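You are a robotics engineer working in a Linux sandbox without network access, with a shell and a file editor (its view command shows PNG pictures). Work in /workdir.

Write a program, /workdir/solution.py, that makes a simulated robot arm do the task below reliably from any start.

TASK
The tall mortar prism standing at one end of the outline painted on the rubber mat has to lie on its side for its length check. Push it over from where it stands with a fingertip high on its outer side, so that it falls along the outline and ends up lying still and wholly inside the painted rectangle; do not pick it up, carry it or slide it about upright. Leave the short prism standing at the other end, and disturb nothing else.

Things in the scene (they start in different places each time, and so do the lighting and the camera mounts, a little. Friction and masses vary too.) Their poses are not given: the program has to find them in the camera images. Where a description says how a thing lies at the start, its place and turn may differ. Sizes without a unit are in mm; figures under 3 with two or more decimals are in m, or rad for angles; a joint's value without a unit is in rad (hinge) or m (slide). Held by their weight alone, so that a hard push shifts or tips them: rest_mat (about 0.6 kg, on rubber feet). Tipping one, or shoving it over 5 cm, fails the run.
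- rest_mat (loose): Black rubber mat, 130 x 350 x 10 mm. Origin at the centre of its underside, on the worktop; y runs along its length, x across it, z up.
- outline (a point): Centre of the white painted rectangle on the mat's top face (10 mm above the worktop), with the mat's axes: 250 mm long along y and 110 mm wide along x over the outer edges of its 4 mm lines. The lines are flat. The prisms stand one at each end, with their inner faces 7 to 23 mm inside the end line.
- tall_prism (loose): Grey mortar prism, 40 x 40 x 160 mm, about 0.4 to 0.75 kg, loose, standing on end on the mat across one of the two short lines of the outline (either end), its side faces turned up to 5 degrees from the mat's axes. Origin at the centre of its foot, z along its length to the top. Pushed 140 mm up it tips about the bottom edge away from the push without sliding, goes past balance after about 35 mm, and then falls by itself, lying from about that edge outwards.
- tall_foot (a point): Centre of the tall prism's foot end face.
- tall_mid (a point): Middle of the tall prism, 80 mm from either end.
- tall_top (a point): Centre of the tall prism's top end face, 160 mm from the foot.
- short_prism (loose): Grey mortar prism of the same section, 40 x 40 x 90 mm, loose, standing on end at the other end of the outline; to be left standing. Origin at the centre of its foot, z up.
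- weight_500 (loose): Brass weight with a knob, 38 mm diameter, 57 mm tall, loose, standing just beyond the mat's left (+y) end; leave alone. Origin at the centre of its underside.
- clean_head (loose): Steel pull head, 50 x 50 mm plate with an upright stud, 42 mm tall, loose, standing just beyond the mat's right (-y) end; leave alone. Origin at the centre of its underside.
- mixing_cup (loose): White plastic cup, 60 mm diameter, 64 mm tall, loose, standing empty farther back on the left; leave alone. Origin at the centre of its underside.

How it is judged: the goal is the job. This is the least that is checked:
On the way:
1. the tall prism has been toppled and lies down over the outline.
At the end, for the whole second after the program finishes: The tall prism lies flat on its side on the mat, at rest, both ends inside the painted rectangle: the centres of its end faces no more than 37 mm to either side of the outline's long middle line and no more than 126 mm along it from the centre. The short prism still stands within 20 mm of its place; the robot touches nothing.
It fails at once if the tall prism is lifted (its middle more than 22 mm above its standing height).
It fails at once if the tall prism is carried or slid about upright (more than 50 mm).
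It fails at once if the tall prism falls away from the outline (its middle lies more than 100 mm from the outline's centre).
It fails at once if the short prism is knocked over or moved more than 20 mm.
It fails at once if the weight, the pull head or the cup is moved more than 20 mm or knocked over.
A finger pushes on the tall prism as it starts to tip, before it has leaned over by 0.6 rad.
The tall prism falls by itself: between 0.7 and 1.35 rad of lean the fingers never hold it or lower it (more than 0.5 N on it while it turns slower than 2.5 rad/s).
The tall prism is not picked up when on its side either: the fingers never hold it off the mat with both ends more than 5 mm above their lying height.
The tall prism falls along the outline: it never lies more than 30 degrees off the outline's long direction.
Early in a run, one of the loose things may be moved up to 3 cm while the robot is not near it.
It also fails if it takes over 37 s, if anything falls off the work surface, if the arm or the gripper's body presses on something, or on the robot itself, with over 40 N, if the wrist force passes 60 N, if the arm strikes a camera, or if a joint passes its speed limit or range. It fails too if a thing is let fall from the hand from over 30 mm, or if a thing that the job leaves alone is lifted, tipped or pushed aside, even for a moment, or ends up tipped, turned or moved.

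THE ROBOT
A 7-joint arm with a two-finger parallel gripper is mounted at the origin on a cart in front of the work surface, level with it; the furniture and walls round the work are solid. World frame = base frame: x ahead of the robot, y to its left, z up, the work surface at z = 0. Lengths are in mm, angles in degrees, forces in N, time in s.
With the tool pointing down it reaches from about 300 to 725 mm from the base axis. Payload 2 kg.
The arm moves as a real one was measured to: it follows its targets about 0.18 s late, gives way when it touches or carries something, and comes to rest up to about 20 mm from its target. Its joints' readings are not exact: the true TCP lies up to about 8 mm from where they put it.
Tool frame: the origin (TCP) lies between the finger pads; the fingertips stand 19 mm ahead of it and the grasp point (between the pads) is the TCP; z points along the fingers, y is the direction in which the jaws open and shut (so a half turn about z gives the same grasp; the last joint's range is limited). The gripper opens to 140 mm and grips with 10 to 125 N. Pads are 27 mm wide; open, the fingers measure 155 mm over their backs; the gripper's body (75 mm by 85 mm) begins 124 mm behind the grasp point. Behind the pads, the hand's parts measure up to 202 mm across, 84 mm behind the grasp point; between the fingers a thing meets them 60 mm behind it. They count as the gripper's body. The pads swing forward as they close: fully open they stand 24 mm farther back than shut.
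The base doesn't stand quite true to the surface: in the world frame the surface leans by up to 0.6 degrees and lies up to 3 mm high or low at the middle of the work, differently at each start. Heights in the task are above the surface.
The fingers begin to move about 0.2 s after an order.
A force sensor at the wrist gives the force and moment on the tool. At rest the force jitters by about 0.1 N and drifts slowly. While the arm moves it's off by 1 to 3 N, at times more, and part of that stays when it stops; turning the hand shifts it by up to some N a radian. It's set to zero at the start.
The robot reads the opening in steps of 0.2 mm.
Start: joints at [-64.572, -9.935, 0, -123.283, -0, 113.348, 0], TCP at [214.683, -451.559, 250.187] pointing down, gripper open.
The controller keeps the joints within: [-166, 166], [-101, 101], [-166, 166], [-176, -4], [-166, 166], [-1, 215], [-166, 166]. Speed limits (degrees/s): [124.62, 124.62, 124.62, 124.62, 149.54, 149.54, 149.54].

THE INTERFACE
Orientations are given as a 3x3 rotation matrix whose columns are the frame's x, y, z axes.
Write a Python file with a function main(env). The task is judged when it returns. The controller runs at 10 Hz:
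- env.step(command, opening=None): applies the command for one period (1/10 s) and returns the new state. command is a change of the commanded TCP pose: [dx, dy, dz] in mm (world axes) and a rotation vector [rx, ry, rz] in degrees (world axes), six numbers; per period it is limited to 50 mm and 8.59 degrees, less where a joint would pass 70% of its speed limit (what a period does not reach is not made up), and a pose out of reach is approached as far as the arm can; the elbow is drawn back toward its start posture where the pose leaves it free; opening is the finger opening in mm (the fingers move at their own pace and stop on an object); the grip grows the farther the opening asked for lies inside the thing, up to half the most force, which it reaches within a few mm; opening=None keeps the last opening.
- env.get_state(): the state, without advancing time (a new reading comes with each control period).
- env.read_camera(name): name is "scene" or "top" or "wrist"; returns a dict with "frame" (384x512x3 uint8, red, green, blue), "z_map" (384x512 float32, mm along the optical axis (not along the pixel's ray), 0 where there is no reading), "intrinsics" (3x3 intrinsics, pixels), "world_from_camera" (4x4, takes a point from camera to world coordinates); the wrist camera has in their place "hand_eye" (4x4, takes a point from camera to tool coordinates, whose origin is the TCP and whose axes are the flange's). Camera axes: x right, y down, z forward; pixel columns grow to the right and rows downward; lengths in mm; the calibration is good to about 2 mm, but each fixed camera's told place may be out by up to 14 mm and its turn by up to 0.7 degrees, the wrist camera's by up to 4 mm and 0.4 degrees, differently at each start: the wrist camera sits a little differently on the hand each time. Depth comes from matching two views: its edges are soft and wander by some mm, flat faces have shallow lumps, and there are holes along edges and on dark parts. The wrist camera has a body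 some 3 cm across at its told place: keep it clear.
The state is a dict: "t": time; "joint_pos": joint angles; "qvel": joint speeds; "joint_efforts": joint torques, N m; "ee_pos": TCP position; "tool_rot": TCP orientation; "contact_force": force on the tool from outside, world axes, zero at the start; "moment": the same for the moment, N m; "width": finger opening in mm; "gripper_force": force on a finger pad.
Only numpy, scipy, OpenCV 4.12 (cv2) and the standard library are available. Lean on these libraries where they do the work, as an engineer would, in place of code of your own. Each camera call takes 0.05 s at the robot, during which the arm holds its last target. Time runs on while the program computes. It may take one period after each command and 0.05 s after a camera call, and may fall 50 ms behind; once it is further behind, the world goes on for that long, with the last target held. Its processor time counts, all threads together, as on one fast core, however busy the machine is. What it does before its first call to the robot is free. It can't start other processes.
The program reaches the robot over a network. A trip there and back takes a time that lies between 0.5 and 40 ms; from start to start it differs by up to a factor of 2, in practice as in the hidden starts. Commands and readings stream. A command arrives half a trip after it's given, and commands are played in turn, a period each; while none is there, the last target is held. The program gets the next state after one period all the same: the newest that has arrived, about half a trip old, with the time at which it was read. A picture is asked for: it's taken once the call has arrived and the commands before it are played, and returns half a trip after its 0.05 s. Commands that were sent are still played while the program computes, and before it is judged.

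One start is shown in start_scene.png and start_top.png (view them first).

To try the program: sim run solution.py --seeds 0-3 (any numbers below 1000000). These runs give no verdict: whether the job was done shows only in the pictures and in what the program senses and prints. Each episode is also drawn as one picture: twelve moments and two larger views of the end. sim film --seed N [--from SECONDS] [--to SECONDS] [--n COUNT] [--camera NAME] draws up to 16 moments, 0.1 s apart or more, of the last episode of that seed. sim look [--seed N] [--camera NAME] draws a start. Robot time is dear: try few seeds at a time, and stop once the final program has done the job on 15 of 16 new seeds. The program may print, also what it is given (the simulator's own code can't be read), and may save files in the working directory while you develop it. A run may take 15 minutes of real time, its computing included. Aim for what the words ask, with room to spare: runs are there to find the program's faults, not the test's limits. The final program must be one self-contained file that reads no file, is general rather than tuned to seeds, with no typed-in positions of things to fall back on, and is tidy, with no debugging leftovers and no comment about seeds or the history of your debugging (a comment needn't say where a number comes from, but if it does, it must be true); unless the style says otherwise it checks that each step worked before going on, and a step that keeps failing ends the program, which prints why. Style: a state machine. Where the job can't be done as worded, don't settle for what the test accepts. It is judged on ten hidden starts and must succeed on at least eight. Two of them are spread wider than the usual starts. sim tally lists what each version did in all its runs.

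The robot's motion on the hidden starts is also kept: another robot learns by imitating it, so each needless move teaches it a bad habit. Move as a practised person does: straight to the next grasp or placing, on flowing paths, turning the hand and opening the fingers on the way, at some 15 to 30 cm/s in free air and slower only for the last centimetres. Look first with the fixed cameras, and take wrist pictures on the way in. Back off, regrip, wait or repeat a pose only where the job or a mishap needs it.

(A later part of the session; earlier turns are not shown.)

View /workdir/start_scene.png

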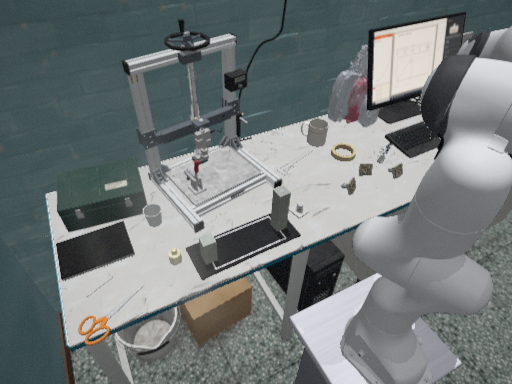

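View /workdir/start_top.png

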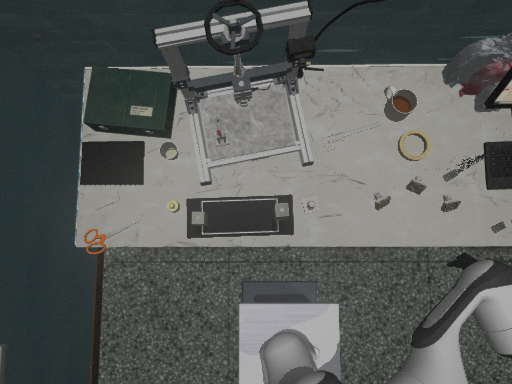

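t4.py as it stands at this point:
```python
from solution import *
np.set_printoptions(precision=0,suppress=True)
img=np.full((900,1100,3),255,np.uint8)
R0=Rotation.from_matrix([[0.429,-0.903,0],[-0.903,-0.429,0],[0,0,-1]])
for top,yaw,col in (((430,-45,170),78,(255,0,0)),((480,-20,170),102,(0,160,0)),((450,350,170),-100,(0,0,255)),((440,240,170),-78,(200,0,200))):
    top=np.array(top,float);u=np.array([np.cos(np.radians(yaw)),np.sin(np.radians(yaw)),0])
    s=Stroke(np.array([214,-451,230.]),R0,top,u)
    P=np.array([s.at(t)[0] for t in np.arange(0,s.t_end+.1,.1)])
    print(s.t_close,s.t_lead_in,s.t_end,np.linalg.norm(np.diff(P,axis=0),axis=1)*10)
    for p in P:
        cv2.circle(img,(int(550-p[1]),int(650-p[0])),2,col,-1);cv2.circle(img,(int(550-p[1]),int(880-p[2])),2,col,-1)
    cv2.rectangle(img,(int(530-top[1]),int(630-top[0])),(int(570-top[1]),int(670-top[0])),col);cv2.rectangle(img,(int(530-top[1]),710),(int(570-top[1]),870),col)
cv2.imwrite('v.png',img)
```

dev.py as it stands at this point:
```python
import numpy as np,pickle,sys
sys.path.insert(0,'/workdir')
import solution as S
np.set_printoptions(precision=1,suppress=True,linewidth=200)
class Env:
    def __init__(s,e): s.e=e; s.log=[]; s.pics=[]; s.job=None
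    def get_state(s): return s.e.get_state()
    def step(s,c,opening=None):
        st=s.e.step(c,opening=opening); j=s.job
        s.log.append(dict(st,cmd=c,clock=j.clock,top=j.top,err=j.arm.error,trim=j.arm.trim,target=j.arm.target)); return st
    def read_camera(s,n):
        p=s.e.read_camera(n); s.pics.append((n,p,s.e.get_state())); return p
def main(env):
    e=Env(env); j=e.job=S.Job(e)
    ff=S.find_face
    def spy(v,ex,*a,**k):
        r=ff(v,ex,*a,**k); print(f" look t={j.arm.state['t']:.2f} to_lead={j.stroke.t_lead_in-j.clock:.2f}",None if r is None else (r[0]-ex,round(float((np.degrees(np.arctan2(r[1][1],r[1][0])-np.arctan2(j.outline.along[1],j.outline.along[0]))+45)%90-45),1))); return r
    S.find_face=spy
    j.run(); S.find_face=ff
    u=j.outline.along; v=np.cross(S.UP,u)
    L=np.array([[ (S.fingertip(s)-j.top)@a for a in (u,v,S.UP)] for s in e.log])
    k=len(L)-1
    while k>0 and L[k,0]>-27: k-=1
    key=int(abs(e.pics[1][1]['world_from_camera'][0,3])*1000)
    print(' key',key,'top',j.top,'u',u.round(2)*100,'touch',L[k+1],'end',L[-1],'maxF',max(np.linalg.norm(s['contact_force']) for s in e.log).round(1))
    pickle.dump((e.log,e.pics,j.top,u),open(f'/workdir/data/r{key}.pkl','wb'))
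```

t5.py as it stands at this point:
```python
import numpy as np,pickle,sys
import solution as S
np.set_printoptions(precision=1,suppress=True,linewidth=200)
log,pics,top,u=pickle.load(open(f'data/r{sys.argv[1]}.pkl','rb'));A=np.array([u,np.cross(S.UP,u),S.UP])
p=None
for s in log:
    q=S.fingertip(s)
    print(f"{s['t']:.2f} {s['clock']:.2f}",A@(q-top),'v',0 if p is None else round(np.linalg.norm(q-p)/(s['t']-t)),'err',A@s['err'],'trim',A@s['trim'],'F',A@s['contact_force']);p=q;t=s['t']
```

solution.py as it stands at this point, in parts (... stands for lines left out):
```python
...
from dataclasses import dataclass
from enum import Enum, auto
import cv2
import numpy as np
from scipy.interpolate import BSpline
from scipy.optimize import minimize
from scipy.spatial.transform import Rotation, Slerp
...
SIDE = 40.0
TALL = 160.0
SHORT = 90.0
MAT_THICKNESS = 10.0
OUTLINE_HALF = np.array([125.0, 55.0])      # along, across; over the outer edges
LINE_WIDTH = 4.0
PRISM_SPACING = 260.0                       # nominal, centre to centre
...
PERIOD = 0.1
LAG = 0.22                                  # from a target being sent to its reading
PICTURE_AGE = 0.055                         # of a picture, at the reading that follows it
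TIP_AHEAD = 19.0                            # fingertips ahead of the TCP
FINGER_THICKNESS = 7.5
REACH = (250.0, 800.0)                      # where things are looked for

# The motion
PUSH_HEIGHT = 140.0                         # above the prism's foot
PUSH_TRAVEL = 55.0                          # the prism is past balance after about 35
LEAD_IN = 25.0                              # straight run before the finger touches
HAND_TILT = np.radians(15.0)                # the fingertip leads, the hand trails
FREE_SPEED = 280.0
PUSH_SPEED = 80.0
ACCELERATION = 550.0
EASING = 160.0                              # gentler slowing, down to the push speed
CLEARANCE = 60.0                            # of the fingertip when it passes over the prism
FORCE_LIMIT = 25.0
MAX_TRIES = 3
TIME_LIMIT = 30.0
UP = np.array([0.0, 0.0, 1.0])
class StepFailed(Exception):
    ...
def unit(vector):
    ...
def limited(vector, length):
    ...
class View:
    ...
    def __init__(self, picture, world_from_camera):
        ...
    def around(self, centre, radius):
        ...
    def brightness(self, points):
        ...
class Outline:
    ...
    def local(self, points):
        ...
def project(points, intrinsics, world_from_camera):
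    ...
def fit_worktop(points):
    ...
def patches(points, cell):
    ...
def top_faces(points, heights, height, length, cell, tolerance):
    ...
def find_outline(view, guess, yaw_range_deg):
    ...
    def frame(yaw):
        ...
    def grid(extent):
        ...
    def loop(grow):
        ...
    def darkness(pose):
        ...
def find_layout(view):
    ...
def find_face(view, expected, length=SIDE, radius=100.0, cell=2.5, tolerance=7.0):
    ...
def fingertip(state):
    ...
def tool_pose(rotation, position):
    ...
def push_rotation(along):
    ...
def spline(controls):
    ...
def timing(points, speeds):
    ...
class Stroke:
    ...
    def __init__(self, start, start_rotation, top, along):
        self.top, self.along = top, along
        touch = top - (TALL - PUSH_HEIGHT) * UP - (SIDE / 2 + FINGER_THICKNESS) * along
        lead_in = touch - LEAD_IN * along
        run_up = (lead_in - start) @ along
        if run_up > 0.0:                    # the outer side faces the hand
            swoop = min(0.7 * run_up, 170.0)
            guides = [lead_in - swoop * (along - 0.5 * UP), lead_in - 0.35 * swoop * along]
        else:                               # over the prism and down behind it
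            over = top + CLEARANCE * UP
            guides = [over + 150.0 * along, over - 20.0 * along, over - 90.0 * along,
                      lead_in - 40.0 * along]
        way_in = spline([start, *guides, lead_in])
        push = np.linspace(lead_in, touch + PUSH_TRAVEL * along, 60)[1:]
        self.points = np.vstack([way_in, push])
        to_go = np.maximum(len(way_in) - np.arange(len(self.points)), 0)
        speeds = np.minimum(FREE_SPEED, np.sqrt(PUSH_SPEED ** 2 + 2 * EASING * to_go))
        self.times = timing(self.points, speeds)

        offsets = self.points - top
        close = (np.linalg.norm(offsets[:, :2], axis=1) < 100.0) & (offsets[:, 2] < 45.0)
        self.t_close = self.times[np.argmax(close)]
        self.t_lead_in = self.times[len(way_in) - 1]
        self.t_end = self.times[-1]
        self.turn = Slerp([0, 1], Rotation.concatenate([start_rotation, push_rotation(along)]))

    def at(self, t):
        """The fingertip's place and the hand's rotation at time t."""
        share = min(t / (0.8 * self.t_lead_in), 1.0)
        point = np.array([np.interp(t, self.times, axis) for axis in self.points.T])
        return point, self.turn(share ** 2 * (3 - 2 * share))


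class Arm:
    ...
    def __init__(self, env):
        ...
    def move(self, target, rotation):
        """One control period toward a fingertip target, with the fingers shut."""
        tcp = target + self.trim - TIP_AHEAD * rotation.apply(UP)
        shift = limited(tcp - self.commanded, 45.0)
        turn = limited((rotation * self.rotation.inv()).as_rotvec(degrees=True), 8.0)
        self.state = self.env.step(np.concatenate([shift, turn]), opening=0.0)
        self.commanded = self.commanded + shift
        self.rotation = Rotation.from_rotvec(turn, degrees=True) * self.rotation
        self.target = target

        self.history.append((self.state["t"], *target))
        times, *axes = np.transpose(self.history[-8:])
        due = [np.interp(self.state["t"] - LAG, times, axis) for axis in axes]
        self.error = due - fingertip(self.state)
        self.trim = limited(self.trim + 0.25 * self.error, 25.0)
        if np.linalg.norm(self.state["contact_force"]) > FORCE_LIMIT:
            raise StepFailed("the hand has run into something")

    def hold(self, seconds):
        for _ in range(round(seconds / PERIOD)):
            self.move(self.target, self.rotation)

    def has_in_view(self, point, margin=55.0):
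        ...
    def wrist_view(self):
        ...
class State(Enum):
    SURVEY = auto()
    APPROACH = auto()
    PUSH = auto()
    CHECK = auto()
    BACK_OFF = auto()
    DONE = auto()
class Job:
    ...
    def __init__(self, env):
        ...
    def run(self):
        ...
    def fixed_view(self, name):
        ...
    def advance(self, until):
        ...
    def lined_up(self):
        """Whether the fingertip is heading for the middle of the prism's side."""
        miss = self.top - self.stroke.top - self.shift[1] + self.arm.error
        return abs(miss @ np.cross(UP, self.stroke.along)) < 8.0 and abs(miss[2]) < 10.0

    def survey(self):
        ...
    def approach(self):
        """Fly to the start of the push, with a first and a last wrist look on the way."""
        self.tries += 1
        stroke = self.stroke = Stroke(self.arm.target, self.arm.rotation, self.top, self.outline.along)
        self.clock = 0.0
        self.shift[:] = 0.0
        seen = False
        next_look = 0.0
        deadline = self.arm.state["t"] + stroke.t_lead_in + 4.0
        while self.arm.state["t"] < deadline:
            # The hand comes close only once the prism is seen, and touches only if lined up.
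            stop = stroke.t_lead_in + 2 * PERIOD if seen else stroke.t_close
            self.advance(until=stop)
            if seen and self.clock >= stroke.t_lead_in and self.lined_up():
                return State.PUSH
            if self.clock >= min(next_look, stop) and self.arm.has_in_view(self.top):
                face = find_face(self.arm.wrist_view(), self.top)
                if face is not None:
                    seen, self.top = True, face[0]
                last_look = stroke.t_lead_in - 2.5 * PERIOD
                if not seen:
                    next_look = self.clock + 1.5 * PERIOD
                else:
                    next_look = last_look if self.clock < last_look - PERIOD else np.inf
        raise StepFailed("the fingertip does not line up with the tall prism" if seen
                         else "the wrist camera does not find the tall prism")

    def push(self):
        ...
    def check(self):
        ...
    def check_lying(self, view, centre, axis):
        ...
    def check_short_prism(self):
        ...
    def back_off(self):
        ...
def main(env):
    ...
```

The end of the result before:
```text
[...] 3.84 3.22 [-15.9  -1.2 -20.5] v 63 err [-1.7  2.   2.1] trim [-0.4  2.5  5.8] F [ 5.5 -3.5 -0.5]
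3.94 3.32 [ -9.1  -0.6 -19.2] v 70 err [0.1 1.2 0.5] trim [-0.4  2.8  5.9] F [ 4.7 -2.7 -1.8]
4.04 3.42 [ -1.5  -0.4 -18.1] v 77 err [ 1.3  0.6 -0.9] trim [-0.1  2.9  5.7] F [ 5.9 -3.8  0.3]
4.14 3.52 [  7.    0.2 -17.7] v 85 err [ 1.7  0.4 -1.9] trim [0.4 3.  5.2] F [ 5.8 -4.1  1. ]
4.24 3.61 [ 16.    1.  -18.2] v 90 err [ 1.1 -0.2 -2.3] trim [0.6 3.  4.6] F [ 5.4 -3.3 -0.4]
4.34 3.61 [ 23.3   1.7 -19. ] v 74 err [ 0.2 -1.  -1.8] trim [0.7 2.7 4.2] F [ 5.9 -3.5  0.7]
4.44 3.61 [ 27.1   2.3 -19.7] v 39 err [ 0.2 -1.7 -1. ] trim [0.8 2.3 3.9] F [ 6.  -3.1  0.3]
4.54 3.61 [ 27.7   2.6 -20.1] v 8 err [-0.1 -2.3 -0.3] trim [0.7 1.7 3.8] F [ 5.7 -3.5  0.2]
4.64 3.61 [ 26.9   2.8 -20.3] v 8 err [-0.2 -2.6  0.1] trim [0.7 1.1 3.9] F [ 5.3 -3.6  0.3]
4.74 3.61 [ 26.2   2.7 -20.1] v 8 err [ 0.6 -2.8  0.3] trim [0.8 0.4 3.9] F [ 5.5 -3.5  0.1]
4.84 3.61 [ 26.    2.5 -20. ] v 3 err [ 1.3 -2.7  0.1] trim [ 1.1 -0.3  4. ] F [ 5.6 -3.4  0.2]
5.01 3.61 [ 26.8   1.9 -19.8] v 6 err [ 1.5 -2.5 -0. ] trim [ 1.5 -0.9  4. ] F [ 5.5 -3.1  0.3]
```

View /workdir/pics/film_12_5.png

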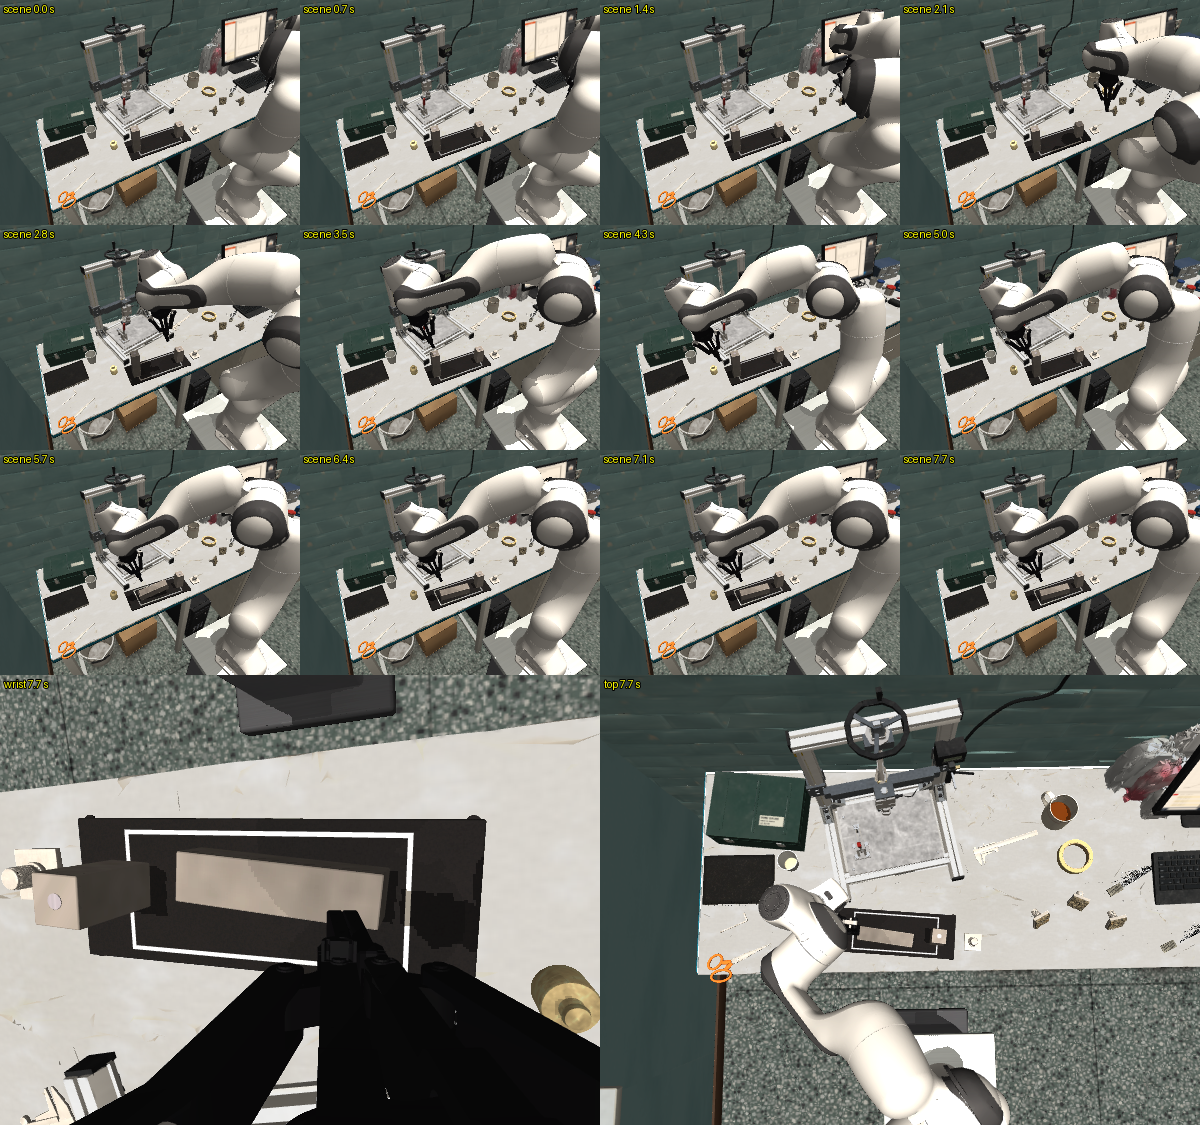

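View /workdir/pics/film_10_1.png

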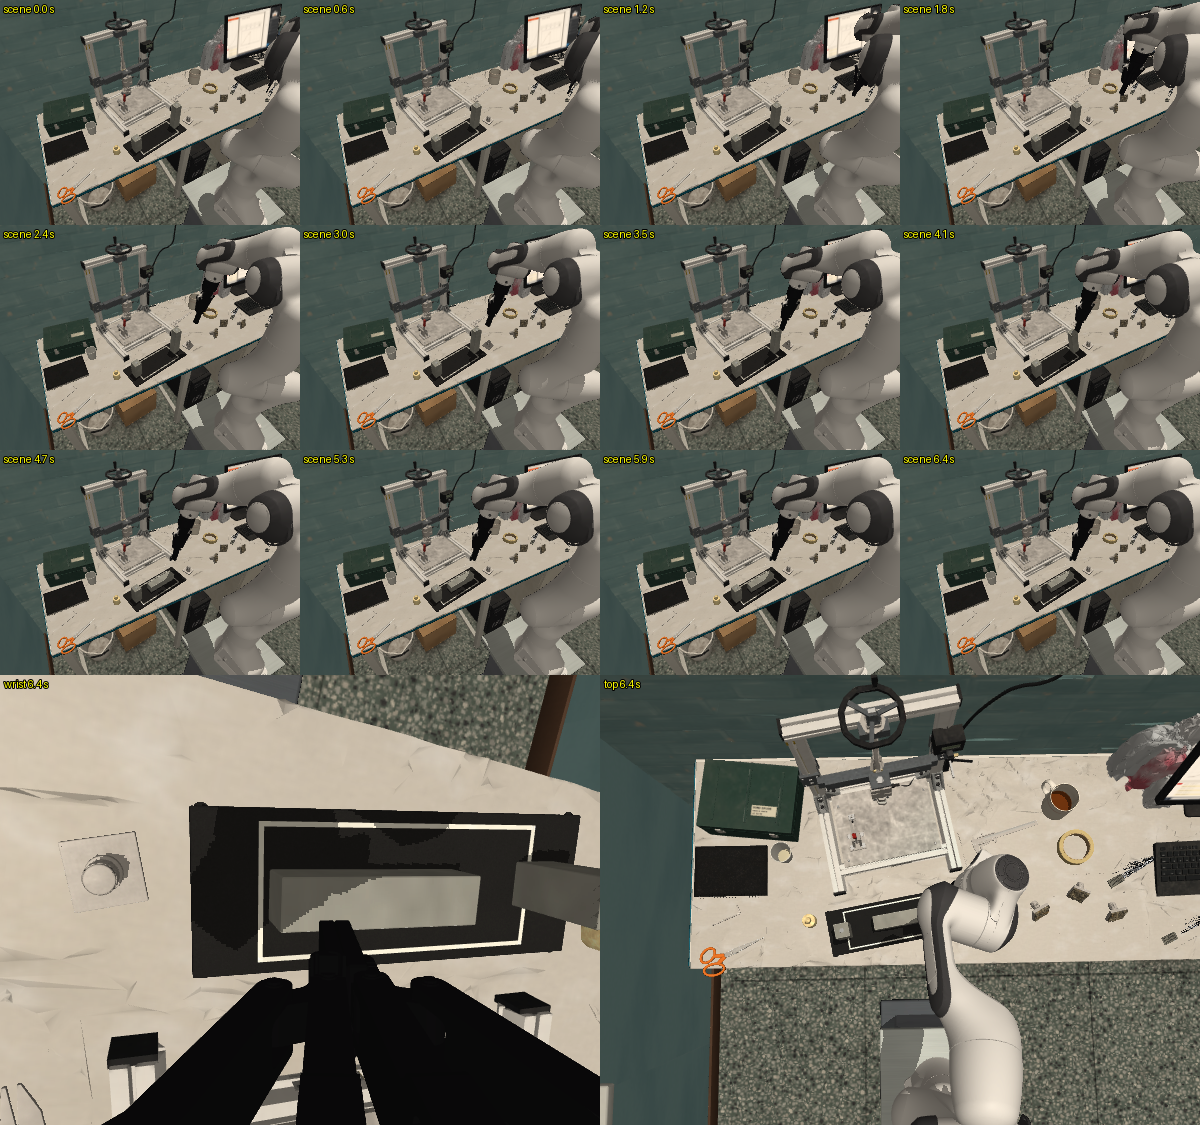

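```bash
cd /workdir; cat > t6.py <<'E'
import numpy as np,pickle,sys,cv2
import solution as S
from solution import *
np.set_printoptions(precision=1,suppress=True,linewidth=200)
rows=[]
for key in sys.argv[1:]:
    log,pics,top,u=pickle.load(open(f'data/r{key}.pkl','rb'))
    W=[(p,s) for n,p,s in pics if n=='wrist'][1:];r=[]
    for (p,s),h,L in ((W[-3],160,40),(W[-1],40,160)):
        v=View(p,tool_pose(s['tool_rot'],s['ee_pos'])@p['hand_eye'])
        f=find_face(v,top if h==160 else top+100*u-120*UP,L,radius=140,tolerance=12)
        g=Outline(top-160*UP+130*u,u);g.centre[2]=f[0][2]-h
        o=find_outline(v,g,4.5)
        if o is None: r.append(np.zeros((300,500),np.uint8));continue
        print(key,h,o.local(f[0]),'inside', 125+o.local(f[0])[0]+(20 if h==160 else -80))
        a,b=np.meshgrid(np.arange(-165,-65,.2),np.arange(-30,30,.2))
        im=v.brightness(o.centre+h*UP+a[...,None]*o.along+b[...,None]*np.cross(UP,o.along));im=np.clip(im*1.3,0,255).astype(np.uint8)
        for x in range(-125,-95,5): cv2.line(im,((x+165)*5,130),((x+165)*5,170 if x>-125 else 200),255)
        r.append(im)
    rows.append(np.hstack(r))
cv2.imwrite('v.png',np.vstack(rows))
E
python3 t6.py 355175 356537 356924 325840
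```

View /workdir/v.png

View /workdir/pics/part_0_4.png

```text
355175 160 [-123.4    0.4] inside 21.55036164105772
355175 40 [-20.6   3.3] inside 24.357807385035656
356537 160 [-136.    -1.1] inside 8.994047775674744
356537 40 [-37.7  -1.6] inside 7.325004010037233
356924 160 [-140.    -0.2] inside 4.964727693319759
356924 40 [-36.8  -2.1] inside 8.219150078531385
325840 160 [-127.4  -10.4] inside 17.557413706902665
325840 40 [-27.9 -16.8] inside 17.092596217211835
```

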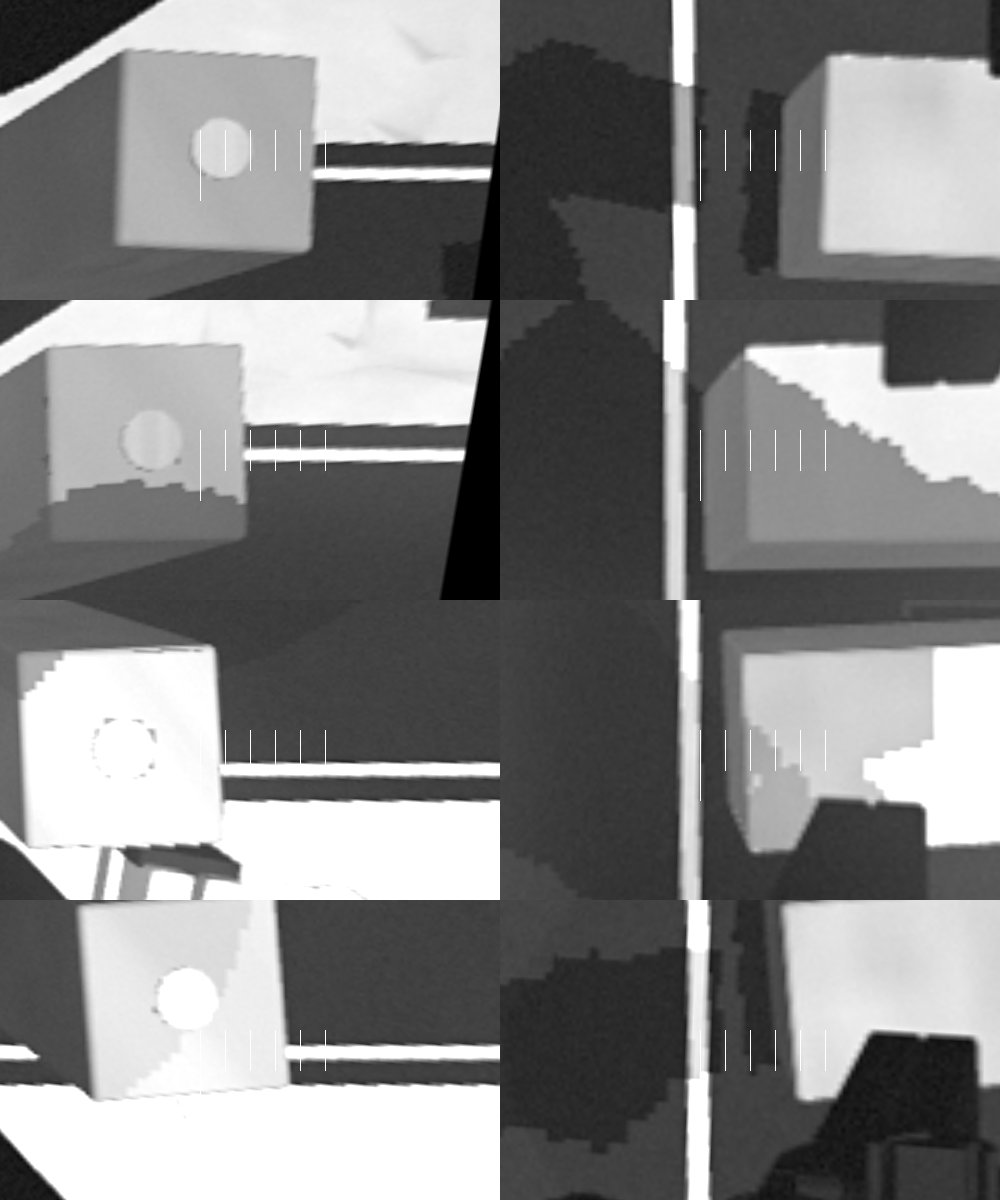

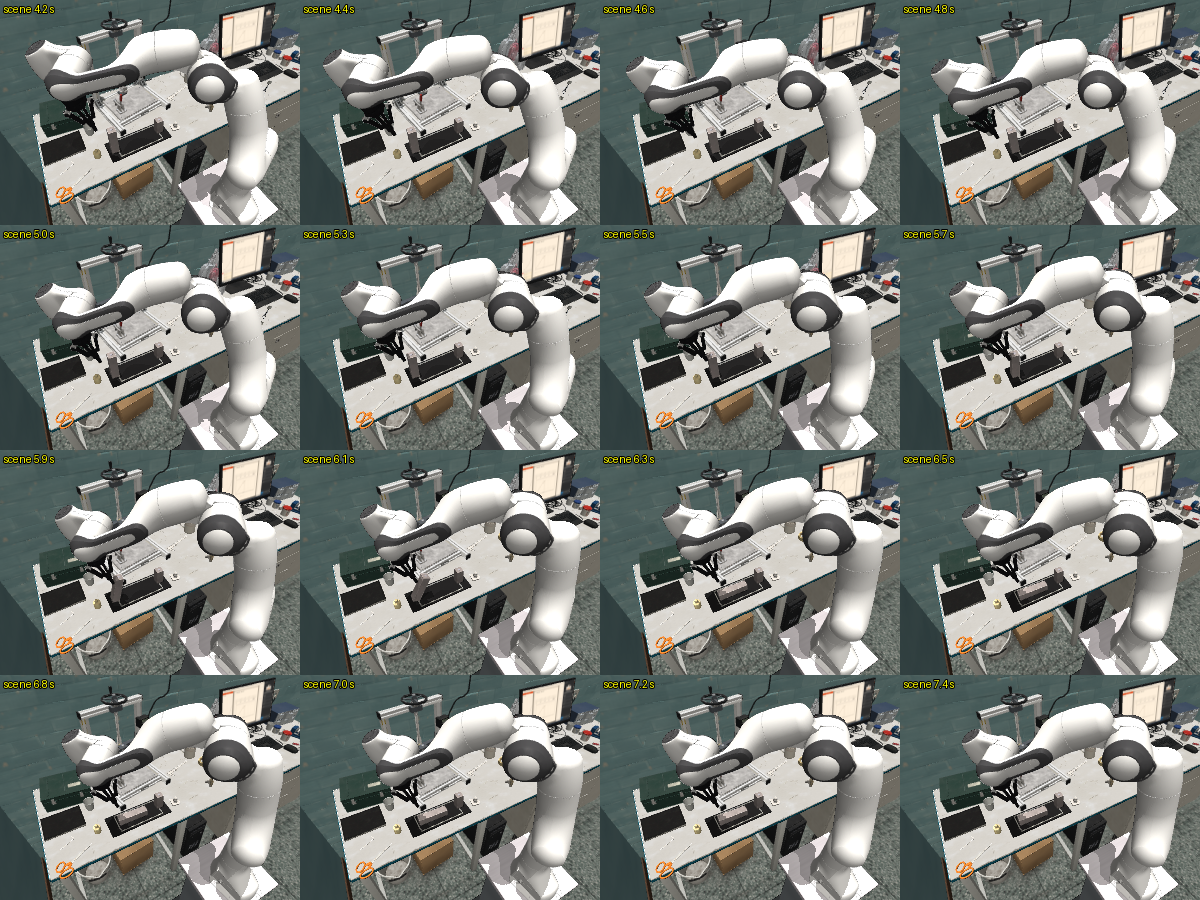

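```bash
cd /workdir; python3 - <<'E'
s=open('solution.py').read()
def rep(a,b):
    global s
    assert a in s,a
    s=s.replace(a,b)
rep("np.radians(15.0)                #","np.radians(22.0)                #")
rep('''        touch = top - (TALL - PUSH_HEIGHT) * UP - (SIDE / 2 + FINGER_THICKNESS) * along
''','''        contact = top - (TALL - PUSH_HEIGHT) * UP - SIDE / 2 * along
        touch = contact - FINGER_THICKNESS * (np.cos(HAND_TILT) * along + np.sin(HAND_TILT) * UP)
''')
rep('''            swoop = min(0.7 * run_up, 170.0)
            guides = [lead_in - swoop * (along - 0.5 * UP), lead_in - 0.35 * swoop * along]
''','''            swoop = min(0.7 * run_up, 150.0)
            guides = [lead_in - swoop * (along - 0.6 * UP),
                      lead_in - swoop * (0.55 * along - 0.3 * UP), lead_in - 0.2 * swoop * along]
''')
rep('''< 100.0) & (offsets[:, 2] < 45.0)''','''< 90.0) & (offsets[:, 2] < 45.0)''')
rep("(0.8 * self.t_lead_in)","(0.7 * self.t_lead_in)")
rep('''tcp = target + self.trim - TIP''','''tcp = target + self.trim + 0.5 * self.error - TIP''')
rep('''            self.move(self.target, self.rotation)
''','''            self.state = self.env.step(np.zeros(6))
''')
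rep('''< 8.0 and abs(miss[2]) < 10.0''','''< 10.0 and abs(miss[2]) < 10.0''')
rep('''                face = find_face(self.arm.wrist_view(), self.top)
''','''                face = find_face(self.arm.wrist_view(), self.top)
                self.clock += PICTURE_AGE
''')
rep("self.clock < last_look - PERIOD else","self.clock < last_look - 2 * PERIOD else")
open('solution.py','w').write(s)
E
cat >> t4.py <<'E'
import pickle
w=pickle.load(open('data/p325840.pkl','rb'))['wrist']
for top,yaw in (((430,-45,170),78),((480,-20,170),102),((420,80,170),90),((440,-120,170),100),((450,350,170),-100),((440,240,170),-78)):
    top=np.array(top,float);u=np.array([np.cos(np.radians(yaw)),np.sin(np.radians(yaw)),0])
    s=Stroke(np.array([214,-451,230.]),R0,top,u);out=[]
    for t in np.arange(.3,s.t_lead_in+.1,.05):
        p,R=s.at(t-.22);px=project(top,w['intrinsics'],tool_pose(R.as_matrix(),p-19*R.apply(UP))@w['hand_eye'])
        if np.all((px>55)&(px<np.array([512,384])-55)): out.append((t,px,p-top))
    print('first',round(out[0][0],2),out[0][1:],'close',round(s.t_close,2),'lead',round(s.t_lead_in,2),out[-6][1:])
E
python3 t4.py
```

View /workdir/v.png

```text
1.8943250785788388 2.254119223619349 3.3268506842536376 [ 28.  82. 138. 192. 247. 280. 280. 280. 280. 280. 275. 259. 243. 227.
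 211. 195. 179. 163. 147. 131. 115.  99.  84.  80.  80.  80.  80.  80.
  80.  80.  80.  79.  39.   5.]
2.281970726043357 2.6419202022207124 3.7146516628550015 [ 28.  82. 138. 192. 247. 280. 280. 280. 280. 280. 280. 280. 280. 279.
 266. 250. 223. 174. 174. 193. 177. 161. 145. 129. 113.  97.  82.  80.
  80.  80.  80.  80.  80.  80.  80.  77.  34.   3.]
3.659459508593745 4.3479477771942046 5.420679237828512 [ 28.  82. 138. 192. 248. 280. 280. 280. 280. 280. 280. 280. 280. 280.
 280. 280. 280. 280. 280. 280. 280. 280. 280. 280. 280. 280. 280. 280.
 280. 280. 278. 263. 247. 231. 204. 151. 136. 167. 161. 143. 124. 113.
  97.  83.  80.  80.  80.  80.  80.  80.  80.  80.  78.  36.   4.]
3.305266341618115 3.994397041522446 5.06712850215673 [ 28.  82. 138. 192. 248. 280. 280. 280. 280. 280. 280. 280. 280. 280.
 280. 280. 280. 280. 280. 280. 280. 280. 280. 280. 280. 280. 280. 270.
 255. 239. 221. 175. 135. 153. 168. 152. 132. 119. 105.  89.  80.  80.
  80.  80.  80.  80.  80.  80.  80.  62.  13.]
first 1.6 (array([450., 189.]), array([ -37., -163.,   40.])) close 1.89 lead 2.25 (array([422., 218.]), array([-19., -90., -11.]))
first 1.85 (array([456., 204.]), array([  18., -182.,   47.])) close 2.28 lead 2.64 (array([424., 216.]), array([ 20., -94.,  -8.]))
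first 1.95 (array([455., 197.]), array([  -7., -179.,   43.])) close 2.3 lead 2.66 (array([422., 218.]), array([  0., -93., -10.]))
first 1.55 (array([455., 188.]), array([  17., -175.,   45.])) close 1.95 lead 2.31 (array([422., 218.]), array([ 16., -90., -11.]))
first 3.15 (array([443., 222.]), array([-18., -84.,  60.])) close 3.66 lead 4.35 (array([158., 214.]), array([15., 84.,  4.]))
first 2.8 (array([438., 233.]), array([  6., -85.,  60.])) close 3.31 lead 3.99 (array([157., 214.]), array([-18.,  84.,   4.]))
```

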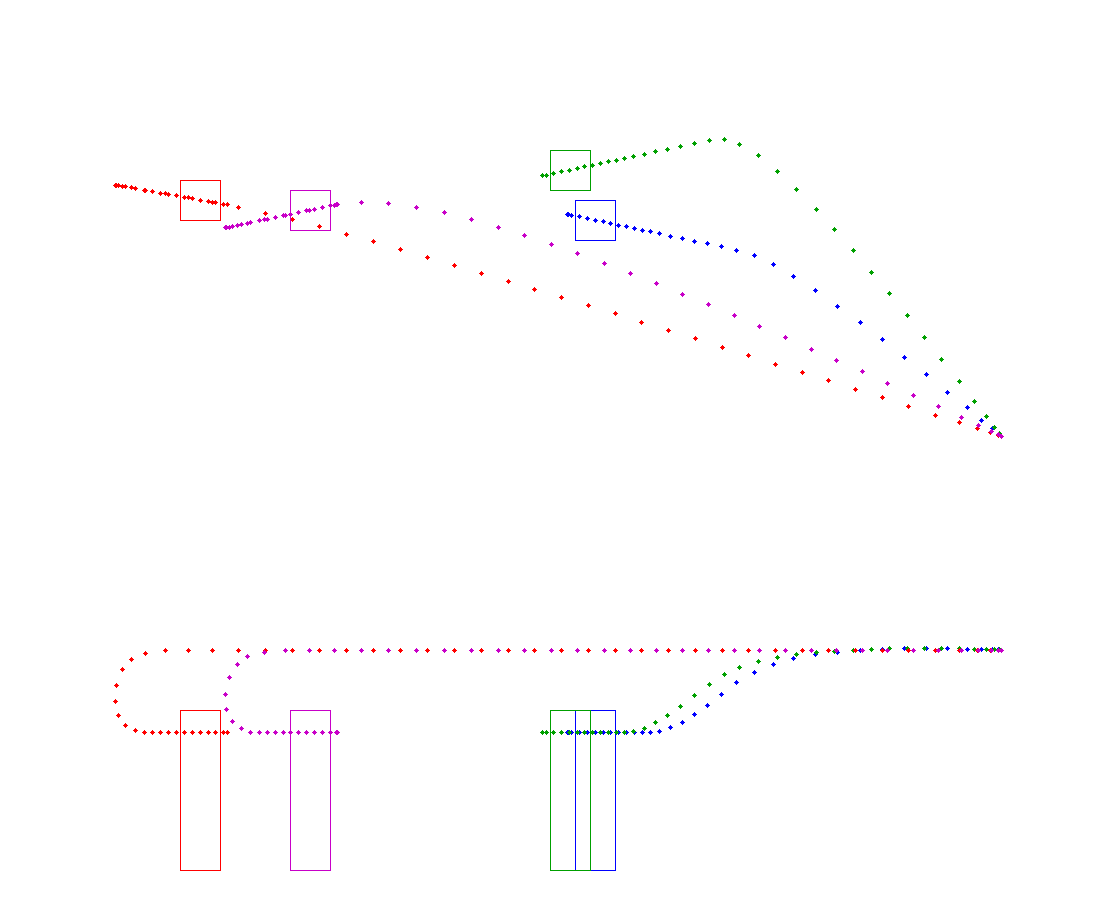

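```bash
cd /workdir; python3 - <<'E'
s=open('solution.py').read()
a='''            guides = [lead_in - swoop * (along - 0.6 * UP),
                      lead_in - swoop * (0.55 * along - 0.3 * UP), lead_in - 0.2 * swoop * along]
'''
assert a in s
s=s.replace(a,'''            aside = start - lead_in + run_up * along
            guides = [lead_in - swoop * (1.1 * along - 0.5 * UP) + 0.15 * aside,
                      lead_in - swoop * (0.55 * along - 0.3 * UP),
                      lead_in - swoop * 0.2 * along]
''')
open('solution.py','w').write(s)
E
python3 t4.py | tail -14; sim run dev.py --seeds 1-4;  python3 t5.py 356924 | tail -38; python3 t5.py 356537
```

```text
3.659459508593745 4.3479477771942046 5.420679237828512 [ 28.  82. 138. 192. 248. 280. 280. 280. 280. 280. 280. 280. 280. 280.
 280. 280. 280. 280. 280. 280. 280. 280. 280. 280. 280. 280. 280. 280.
 280. 280. 278. 263. 247. 231. 204. 151. 136. 167. 161. 143. 124. 113.
  97.  83.  80.  80.  80.  80.  80.  80.  80.  80.  78.  36.   4.]
3.305266341618115 3.994397041522446 5.06712850215673 [ 28.  82. 138. 192. 248. 280. 280. 280. 280. 280. 280. 280. 280. 280.
 280. 280. 280. 280. 280. 280. 280. 280. 280. 280. 280. 280. 280. 270.
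 255. 239. 221. 175. 135. 153. 168. 152. 132. 119. 105.  89.  80.  80.
  80.  80.  80.  80.  80.  80.  80.  62.  13.]
first 1.6 (array([453., 200.]), array([ -43., -160.,   35.])) close 1.88 lead 2.24 (array([424., 218.]), array([-21., -94.,  -9.]))
first 1.85 (array([452., 225.]), array([   6., -174.,   38.])) close 2.18 lead 2.54 (array([424., 219.]), array([ 18., -95.,  -8.]))
first 1.95 (array([454., 213.]), array([ -18., -175.,   38.])) close 2.28 lead 2.64 (array([424., 218.]), array([ -1., -96.,  -9.]))
first 1.55 (array([454., 208.]), array([   7., -168.,   36.])) close 1.85 lead 2.21 (array([422., 220.]), array([ 15., -91., -10.]))
first 3.15 (array([443., 222.]), array([-18., -84.,  60.])) close 3.66 lead 4.35 (array([158., 214.]), array([15., 84.,  4.]))
first 2.8 (array([438., 233.]), array([  6., -85.,  60.])) close 3.31 lead 3.99 (array([157., 214.]), array([-18.,  84.,   4.]))
seed 1: ran (6.24 s, 0.11 s of it while the program computed)
  peaks (forces smoothed over 0.04 s; joint_speed as a share of its limit): {'wrist_N': 1.32, 'joint_speed': 0.28}
  printed:
     look t=2.27 to_lead=0.67 (array([  5.4, -21.6,   5.3]), -0.2)
     look t=2.73 to_lead=0.21 (array([1.2, 3.2, 1.5]), -2.1)
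     look t=4.70 to_lead=-1.07 (array([ 1.3, -1.4,  0.1]), -1.2)
     look t=4.87 to_lead=-1.07 (array([ 1.8, -0.4,  0. ]), -0.6)
    The tall prism lies inside the outline (room to the outline's edge: 8 mm along, 32 mm across).
     look t=4.87 to_lead=-1.07 (array([ 1.5,  1.4, -0.2]), 6.4)
    The short prism stands 2 mm from where it was first seen.
     key 356537 top [480.3 -16.9 171.4] u [-18.  98.   0.] touch [-26.6  -0.9 -18.3] end [ 26.4   2.1 -21.9] maxF 8.4
seed 2: ran (6.23 s, 0.12 s of it while the program computed)
  peaks (forces smoothed over 0.04 s; joint_speed as a share of its limit): {'wrist_N': 1.41, 'joint_speed': 0.2}
  printed:
     look t=2.27 to_lead=0.72 (array([  3.1, -17. ,   2.4]), -8.2)
     look t=2.83 to_lead=0.16 (array([0.7, 1.6, 1.7]), -1.0)
     look t=4.70 to_lead=-1.07 (array([9.5, 2.6, 1. ]), -4.6)
     look t=4.87 to_lead=-1.07 (array([9.9, 3.8, 1. ]), -4.2)
    The tall prism lies inside the outline (room to the outline's edge: 18 mm along, 25 mm across).
     look t=4.87 to_lead=-1.07 (array([-2.3,  0.2,  1.5]), -2.6)
    The short prism stands 3 mm from where it was first seen.
     key 335538 top [420.2  67.6 170.7] u [17. 99.  0.] touch [-21.4  -0.7 -22.5] end [ 31.3   1.4 -21.6] maxF 3.8
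seed 3: ran (6.25 s, 0.11 s of it while the program computed)
  peaks (forces smoothed over 0.04 s; joint_speed as a share of its limit): {'wrist_N': 1.37, 'joint_speed': 0.25}
  printed:
     look t=2.27 to_lead=0.69 (array([-0.3, -6.6,  1.3]), -2.3)
     look t=2.74 to_lead=0.23 (array([1.2, 0.5, 1.9]), -3.1)
     look t=4.71 to_lead=-1.07 (array([9.2, 2. , 0.4]), -3.6)
     look t=4.88 to_lead=-1.07 (array([9.2, 0.2, 0.5]), -3.7)
    The tall prism lies inside the outline (room to the outline's edge: 7 mm along, 21 mm across).
     look t=4.88 to_lead=-1.07 (array([2.2, 0.7, 2.1]), -2.2)
    The short prism stands 3 mm from where it was first seen.
     key 338071 top [457.8  33.  169.7] u [ -4. 100.   0.] touch [-19.5  -1.2 -21.1] end [ 27.9   0.6 -22.1] maxF 4.7
seed 4: ran (8.02 s, 0.11 s of it while the program computed)
  peaks (forces smoothed over 0.04 s; joint_speed as a share of its limit): {'wrist_N': 1.65, 'joint_speed': 0.53}
  printed:
     look t=3.56 to_lead=1.16 (array([ 12.1, -10.2,   7.6]), -1.6)
     look t=4.53 to_lead=0.21 (array([1.5, 3.1, 2.1]), -1.3)
     look t=6.49 to_lead=-1.07 (array([-2. , -2.1, -0.6]), -1.8)
     look t=6.66 to_lead=-1.07 (array([-2.7, -4.8, -0.5]), -2.9)
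    The tall prism lies inside the outline (room to the outline's edge: 10 mm along, 28 mm across).
     look t=6.66 to_lead=-1.07 (array([ 1.4,  0.1, -1.3]), -2.0)
    The short prism stands 2 mm from where it was first seen.
     key 356924 top [469.6 342.7 177.5] u [   1. -100.    0.] touch [-23.    0.9 -16.7] end [ 29.5  -2.1 -19.7] maxF 7.2
seed 1 drawn, picture: /workdir/pics/film_16_1.png
seed 2 drawn, picture: /workdir/pics/film_16_2.png
seed 3 drawn, picture: /workdir/pics/film_16_3.png
seed 4 drawn, picture: /workdir/pics/film_16_4.png
4 run
2.69 2.40 [283.7 -82.   52.6] v 273 err [ 1.9  5.3 -2.9] trim [ 2.9 -1.   2.6] F [0.9 4.1 2. ]
2.79 2.50 [259.  -72.5  50.7] v 266 err [ 0.6  3.8 -1.8] trim [ 3.1 -0.   2.1] F [1.5 1.8 1.1]
2.89 2.60 [233.8 -63.9  49.3] v 267 err [-1.3  2.8 -0. ] trim [2.8 0.7 2.1] F [-0.7  4.1  2.5]
2.99 2.70 [207.6 -56.   49.3] v 273 err [-2.8  2.5  1.3] trim [2.  1.3 2.5] F [-1.   4.7  0.9]
3.09 2.80 [180.3 -48.7  50.7] v 283 err [-3.4  2.9  1.3] trim [1.2 2.  2.8] F [ 1.2  3.8 -1.1]
3.19 2.90 [152.3 -41.5  53.1] v 290 err [-3.   3.4 -0.2] trim [0.4 2.9 2.8] F [0.6 6.7 2.1]
3.29 3.00 [124.  -34.1  55.5] v 294 err [-2.   3.7 -2.7] trim [-0.1  3.8  2.1] F [0.2 5.9 2.5]
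3.39 3.10 [ 95.3 -26.8  56.5] v 296 err [-0.8  3.2 -5.1] trim [-0.2  4.6  0.8] F [0.1 6.6 2.9]
3.49 3.20 [ 66.7 -20.6  55.2] v 293 err [ 0.7  2.3 -6.1] trim [-0.1  5.2 -0.7] F [-0.7  4.5  2. ]
3.66 3.36 [ 23.8 -14.6  48. ] v 264 err [ 1.7  1.4 -4.8] trim [ 0.4  5.5 -1.9] F [-1.4  4.  -0.6]
3.76 3.46 [  5.4 -12.3  44.7] v 189 err [-0.8  0.4  2.3] trim [ 0.1  5.6 -1.3] F [1.1 4.6 1. ]
3.86 3.56 [-16.   -8.7  46.8] v 218 err [-6.1 -0.1  6.3] trim [-1.4  5.6  0.3] F [1.  4.3 2. ]
3.96 3.66 [-38.2  -5.7  50.3] v 227 err [-5.3 -1.1  5.7] trim [-2.7  5.4  1.7] F [1.2 4.2 0.5]
4.06 3.76 [-57.9  -4.4  50.4] v 198 err [-2.7 -0.7  3. ] trim [-3.4  5.2  2.5] F [-0.2  4.   1.3]
4.16 3.86 [-72.4  -3.1  43.9] v 159 err [0.5 0.3 0.7] trim [-3.3  5.2  2.6] F [1.7 3.8 2.4]
4.26 3.96 [-78.3  -1.8  31.6] v 137 err [3.3 0.3 1.1] trim [-2.4  5.3  2.9] F [0.2 4.7 0.3]
4.36 4.06 [-79.8   0.6  15.9] v 159 err [ 1.  -0.3  2.4] trim [-2.2  5.2  3.5] F [-0.6  4.4  0.1]
4.46 4.16 [-80.7   3.6   0.4] v 158 err [-2.3 -2.4  2.7] trim [-2.8  4.6  4.2] F [0.5 4.7 0.1]
4.62 4.31 [-77.    6.3 -19.4] v 122 err [-1.7 -5.3  2.8] trim [-3.2  3.3  4.9] F [0.4 5.6 0.4]
4.72 4.41 [-73.    6.5 -25.3] v 71 err [ 3.9 -7.8  3.4] trim [-2.2  1.3  5.8] F [0.2 5.8 0.4]
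4.83 4.51 [-66.1   5.2 -27.1] v 72 err [ 8.5 -7.9  3.9] trim [-0.1 -0.6  6.8] F [0.2 5.6 2.3]
4.92 4.61 [-56.6   3.  -24.9] v 101 err [10.1 -6.2  3.6] trim [ 2.4 -2.2  7.6] F [-0.2  4.3  1.5]
5.03 4.71 [-45.2   1.4 -20.9] v 122 err [ 8.1 -3.7  1.2] trim [ 4.5 -3.1  8. ] F [-0.1  4.3  1.4]
5.12 4.81 [-33.2   0.7 -17.6] v 124 err [ 4.2 -1.7 -2.4] trim [ 5.5 -3.5  7.4] F [0.1 4.7 0.8]
5.22 4.91 [-23.    0.9 -16.7] v 103 err [-0.1 -0.9 -5.4] trim [ 5.5 -3.7  6. ] F [-0.4  5.1  1.4]
5.33 5.01 [-14.5   1.2 -18.2] v 86 err [-2.5 -1.  -6.2] trim [ 4.9 -4.   4.5] F [0.5 4.3 2.5]
5.42 5.11 [ -6.8   1.3 -21.5] v 84 err [-3.  -1.2 -4.6] trim [ 4.1 -4.3  3.3] F [0.5 4.  1.4]
5.53 5.21 [  0.9   1.3 -24.9] v 84 err [-2.8 -1.3 -1.3] trim [ 3.4 -4.6  3. ] F [ 0.4  4.6 -0.1]
5.62 5.31 [  8.8   1.1 -27. ] v 81 err [-2.5 -1.3  2.1] trim [ 2.8 -5.   3.5] F [0.4 4.6 0.9]
5.72 5.41 [ 16.5   0.8 -26.7] v 78 err [-2.4 -1.1  4.2] trim [ 2.2 -5.2  4.5] F [1.1 4.9 2.1]
5.83 5.43 [ 23.4   0.4 -24.3] v 73 err [-2.1 -0.8  3.9] trim [ 1.6 -5.4  5.5] F [1.5 4.3 1.4]
5.92 5.43 [ 27.8  -0.1 -21.1] v 55 err [-1.2 -0.4  1.5] trim [ 1.4 -5.5  5.9] F [1.7 4.2 1.3]
6.03 5.43 [ 29.4  -0.8 -18.8] v 29 err [-1.2 -0.4  1.5] trim [ 1.4 -5.5  5.9] F [1.  4.6 1.7]
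6.12 5.43 [ 29.5  -1.6 -18. ] v 11 err [-1.2 -0.4  1.5] trim [ 1.4 -5.5  5.9] F [0.7 4.4 1.3]
6.22 5.43 [ 29.1  -2.2 -18.4] v 8 err [-1.2 -0.4  1.5] trim [ 1.4 -5.5  5.9] F [0.3 4.9 1.6]
6.33 5.43 [ 29.1  -2.4 -19.1] v 7 err [-1.2 -0.4  1.5] trim [ 1.4 -5.5  5.9] F [0.6 4.3 1.5]
6.42 5.43 [ 29.2  -2.4 -19.5] v 4 err [-1.2 -0.4  1.5] trim [ 1.4 -5.5  5.9] F [0.7 4.4 1.3]
6.59 5.43 [ 29.5  -2.1 -19.7] v 3 err [-1.2 -0.4  1.5] trim [ 1.4 -5.5  5.9] F [0.6 4.3 1.6]
0.40 0.10 [-379.5  339.    58.2] v 0 err [0. 0. 0.] trim [0. 0. 0.] F [-0.  -0.1 -0.1]
0.50 0.20 [-379.5  339.    58.2] v 0 err [ 0.5 -0.8  0. ] trim [ 0.1 -0.2  0. ] F [0.1 0.1 0.1]
0.60 0.30 [-379.   337.5   58.1] v 15 err [ 1.  -1.5 -0. ] trim [ 0.4 -0.6  0. ] F [ 0.   0.5 -0.3]
0.70 0.40 [-376.3  331.5   57.8] v 66 err [ 0.9 -0.7  0.1] trim [ 0.6 -0.7  0. ] F [-0.6  0.2 -1.5]
0.80 0.50 [-369.1  319.2   57. ] v 142 err [ 1.9 -0.3  0.4] trim [ 1.1 -0.8  0.1] F [-0.9  0.8  0.2]
0.90 0.60 [-358.1  301.9   56. ] v 206 err [1.5 1.3 1.2] trim [ 1.4 -0.5  0.4] F [ 0.5 -0.1 -0.2]
1.00 0.70 [-343.7  280.9   54.9] v 255 err [0.3 3.3 2.2] trim [1.5 0.3 1. ] F [-0.5 -0.8  1.5]
1.10 0.80 [-326.9  258.6   54.1] v 279 err [-1.3  4.5  3.1] trim [1.2 1.5 1.7] F [ 1.3  0.6 -0.3]
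1.20 0.90 [-309.1  237.2   53.9] v 278 err [-3.1  3.9  3.6] trim [0.4 2.4 2.6] F [ 1.4 -2.  -1.4]
1.30 1.00 [-292.2  216.5   55. ] v 267 err [-5.5  2.   3.3] trim [-1.   2.9  3.5] F [ 2.2 -1.2  2.3]
1.40 1.10 [-277.1  195.4   56.3] v 260 err [-6.8 -0.7  1.6] trim [-2.6  2.8  3.9] F [ 3.  -3.7 -0.8]
1.50 1.20 [-263.3  173.2   56.5] v 262 err [-6.1 -2.7 -0.5] trim [-4.2  2.1  3.8] F [ 2.5 -2.2 -0.1]
1.60 1.30 [-249.5  149.7   54.6] v 273 err [-4.  -3.4 -1.8] trim [-5.2  1.2  3.3] F [ 6.1 -1.8 -2. ]
1.70 1.40 [-234.8  125.6   50.9] v 285 err [-1.5 -2.7 -1.4] trim [-5.6  0.6  3. ] F [ 2.2 -1.1 -0.7]
1.80 1.50 [-218.5  102.    46.1] v 291 err [ 0.2 -1.2  0.5] trim [-5.5  0.3  3.1] F [ 5.4 -2.2  2.2]
1.90 1.60 [-200.9   79.9   41.2] v 286 err [0.9 0.3 3. ] trim [-5.3  0.3  3.8] F [ 4.8 -4.1  2. ]
2.00 1.70 [-183.1   60.2   36.9] v 268 err [0.7 1.  4.7] trim [-5.1  0.6  5. ] F [ 4.8 -3.9 -1.1]
2.10 1.80 [-165.4   44.    32.9] v 243 err [0.1 1.  5. ] trim [-5.1  0.8  6.3] F [ 4.9 -4.1 -0.4]
2.20 1.90 [-147.2   32.7   28.8] v 219 err [-0.5 -0.1  3.8] trim [-5.2  0.8  7.2] F [ 6.1 -5.5 -1.8]
2.37 2.06 [-123.4   18.4   21. ] v 173 err [-1.7 -2.8  1. ] trim [-5.6  0.1  7.5] F [ 6.3 -4.9  0.7]
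2.47 2.16 [-115.    13.1   14.7] v 117 err [ 2.1 -2.9 -7. ] trim [-5.1 -0.6  5.7] F [ 4.3 -3.4  0.7]
2.57 2.26 [-107.     8.2    4.8] v 137 err [  6.2  -2.4 -10. ] trim [-3.6 -1.2  3.2] F [ 5.3 -3.8 -0.4]
2.67 2.36 [-97.3   4.7  -7.5] v 160 err [ 6.7 -1.2 -7.9] trim [-1.9 -1.5  1.2] F [ 5.1 -3.6  1.9]
2.83 2.51 [-78.8   2.2 -24.2] v 150 err [ 4.1 -0.3 -2.6] trim [-0.9 -1.6  0.6] F [ 5.3 -3.7 -0.2]
2.93 2.61 [-69.8   0.9 -28.9] v 102 err [-0.   0.1  5.2] trim [-0.9 -1.6  1.9] F [ 4.9 -2.7  0.4]
3.03 2.71 [-60.5  -0.5 -29.7] v 95 err [0.4 0.8 6.9] trim [-0.8 -1.4  3.6] F [ 4.5 -3.8 -0.8]
3.13 2.81 [-52.3  -1.7 -26.7] v 88 err [0.6 1.7 6.2] trim [-0.6 -0.9  5.2] F [ 5.  -2.8  0.4]
3.23 2.91 [-44.3  -2.5 -22.5] v 91 err [1.2 2.5 3.2] trim [-0.3 -0.3  6. ] F [ 5.2 -4.1 -0.9]
3.33 3.01 [-35.5  -1.9 -19.2] v 93 err [ 1.6  2.8 -0.7] trim [0.1 0.4 5.8] F [ 5.1 -2.6 -0.5]
3.43 3.11 [-26.6  -0.9 -18.3] v 90 err [ 1.1  2.  -3.8] trim [0.4 0.9 4.9] F [ 4.7 -3.8  1.2]
3.53 3.21 [-18.7  -0.4 -19.7] v 81 err [ 0.3  1.  -4.6] trim [0.4 1.1 3.7] F [ 4.1 -1.4  1.2]
3.63 3.31 [-11.5  -0.3 -21.7] v 75 err [ 0.4  0.4 -3.1] trim [0.5 1.2 2.9] F [ 4.  -3.7 -0.2]
3.73 3.41 [ -3.5  -0.2 -23.6] v 82 err [ 1.2  0.3 -1.1] trim [0.8 1.3 2.6] F [ 4.8 -3.8  0.1]
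3.83 3.51 [  5.4  -0.1 -24.8] v 90 err [1.2 0.2 0.8] trim [1.1 1.4 2.8] F [ 4.9 -3.2 -0.3]
3.93 3.61 [ 14.9   0.2 -25.1] v 95 err [0.3 0.1 2. ] trim [1.2 1.4 3.3] F [ 5.5 -1.9 -2.3]
4.03 3.64 [ 23.    0.4 -24.5] v 82 err [-1.2 -0.2  2.3] trim [0.9 1.4 3.9] F [ 6.6 -3.3 -0.7]
4.13 3.64 [ 27.7   0.9 -23.3] v 48 err [-1.4 -0.4  1.7] trim [0.6 1.2 4.3] F [ 5.9 -3.7  0.2]
4.23 3.64 [ 28.5   1.2 -22.2] v 15 err [-1.4 -0.4  1.7] trim [0.6 1.2 4.3] F [ 5.1 -3.5 -0. ]
4.33 3.64 [ 27.4   1.5 -21.7] v 12 err [-1.4 -0.4  1.7] trim [0.6 1.2 4.3] F [ 5.  -3.1  0.6]
4.43 3.64 [ 26.3   1.8 -21.7] v 11 err [-1.4 -0.4  1.7] trim [0.6 1.2 4.3] F [ 4.8 -3.2  0.2]
4.53 3.64 [ 25.9   2.1 -21.9] v 5 err [-1.4 -0.4  1.7] trim [0.6 1.2 4.3] F [ 4.9 -3.3  0. ]
4.63 3.64 [ 26.    2.2 -21.9] v 1 err [-1.4 -0.4  1.7] trim [0.6 1.2 4.3] F [ 4.9 -3.6 -0. ]
4.80 3.64 [ 26.4   2.1 -21.9] v 2 err [-1.4 -0.4  1.7] trim [0.6 1.2 4.3] F [ 5.1 -3.3  0.2]
```

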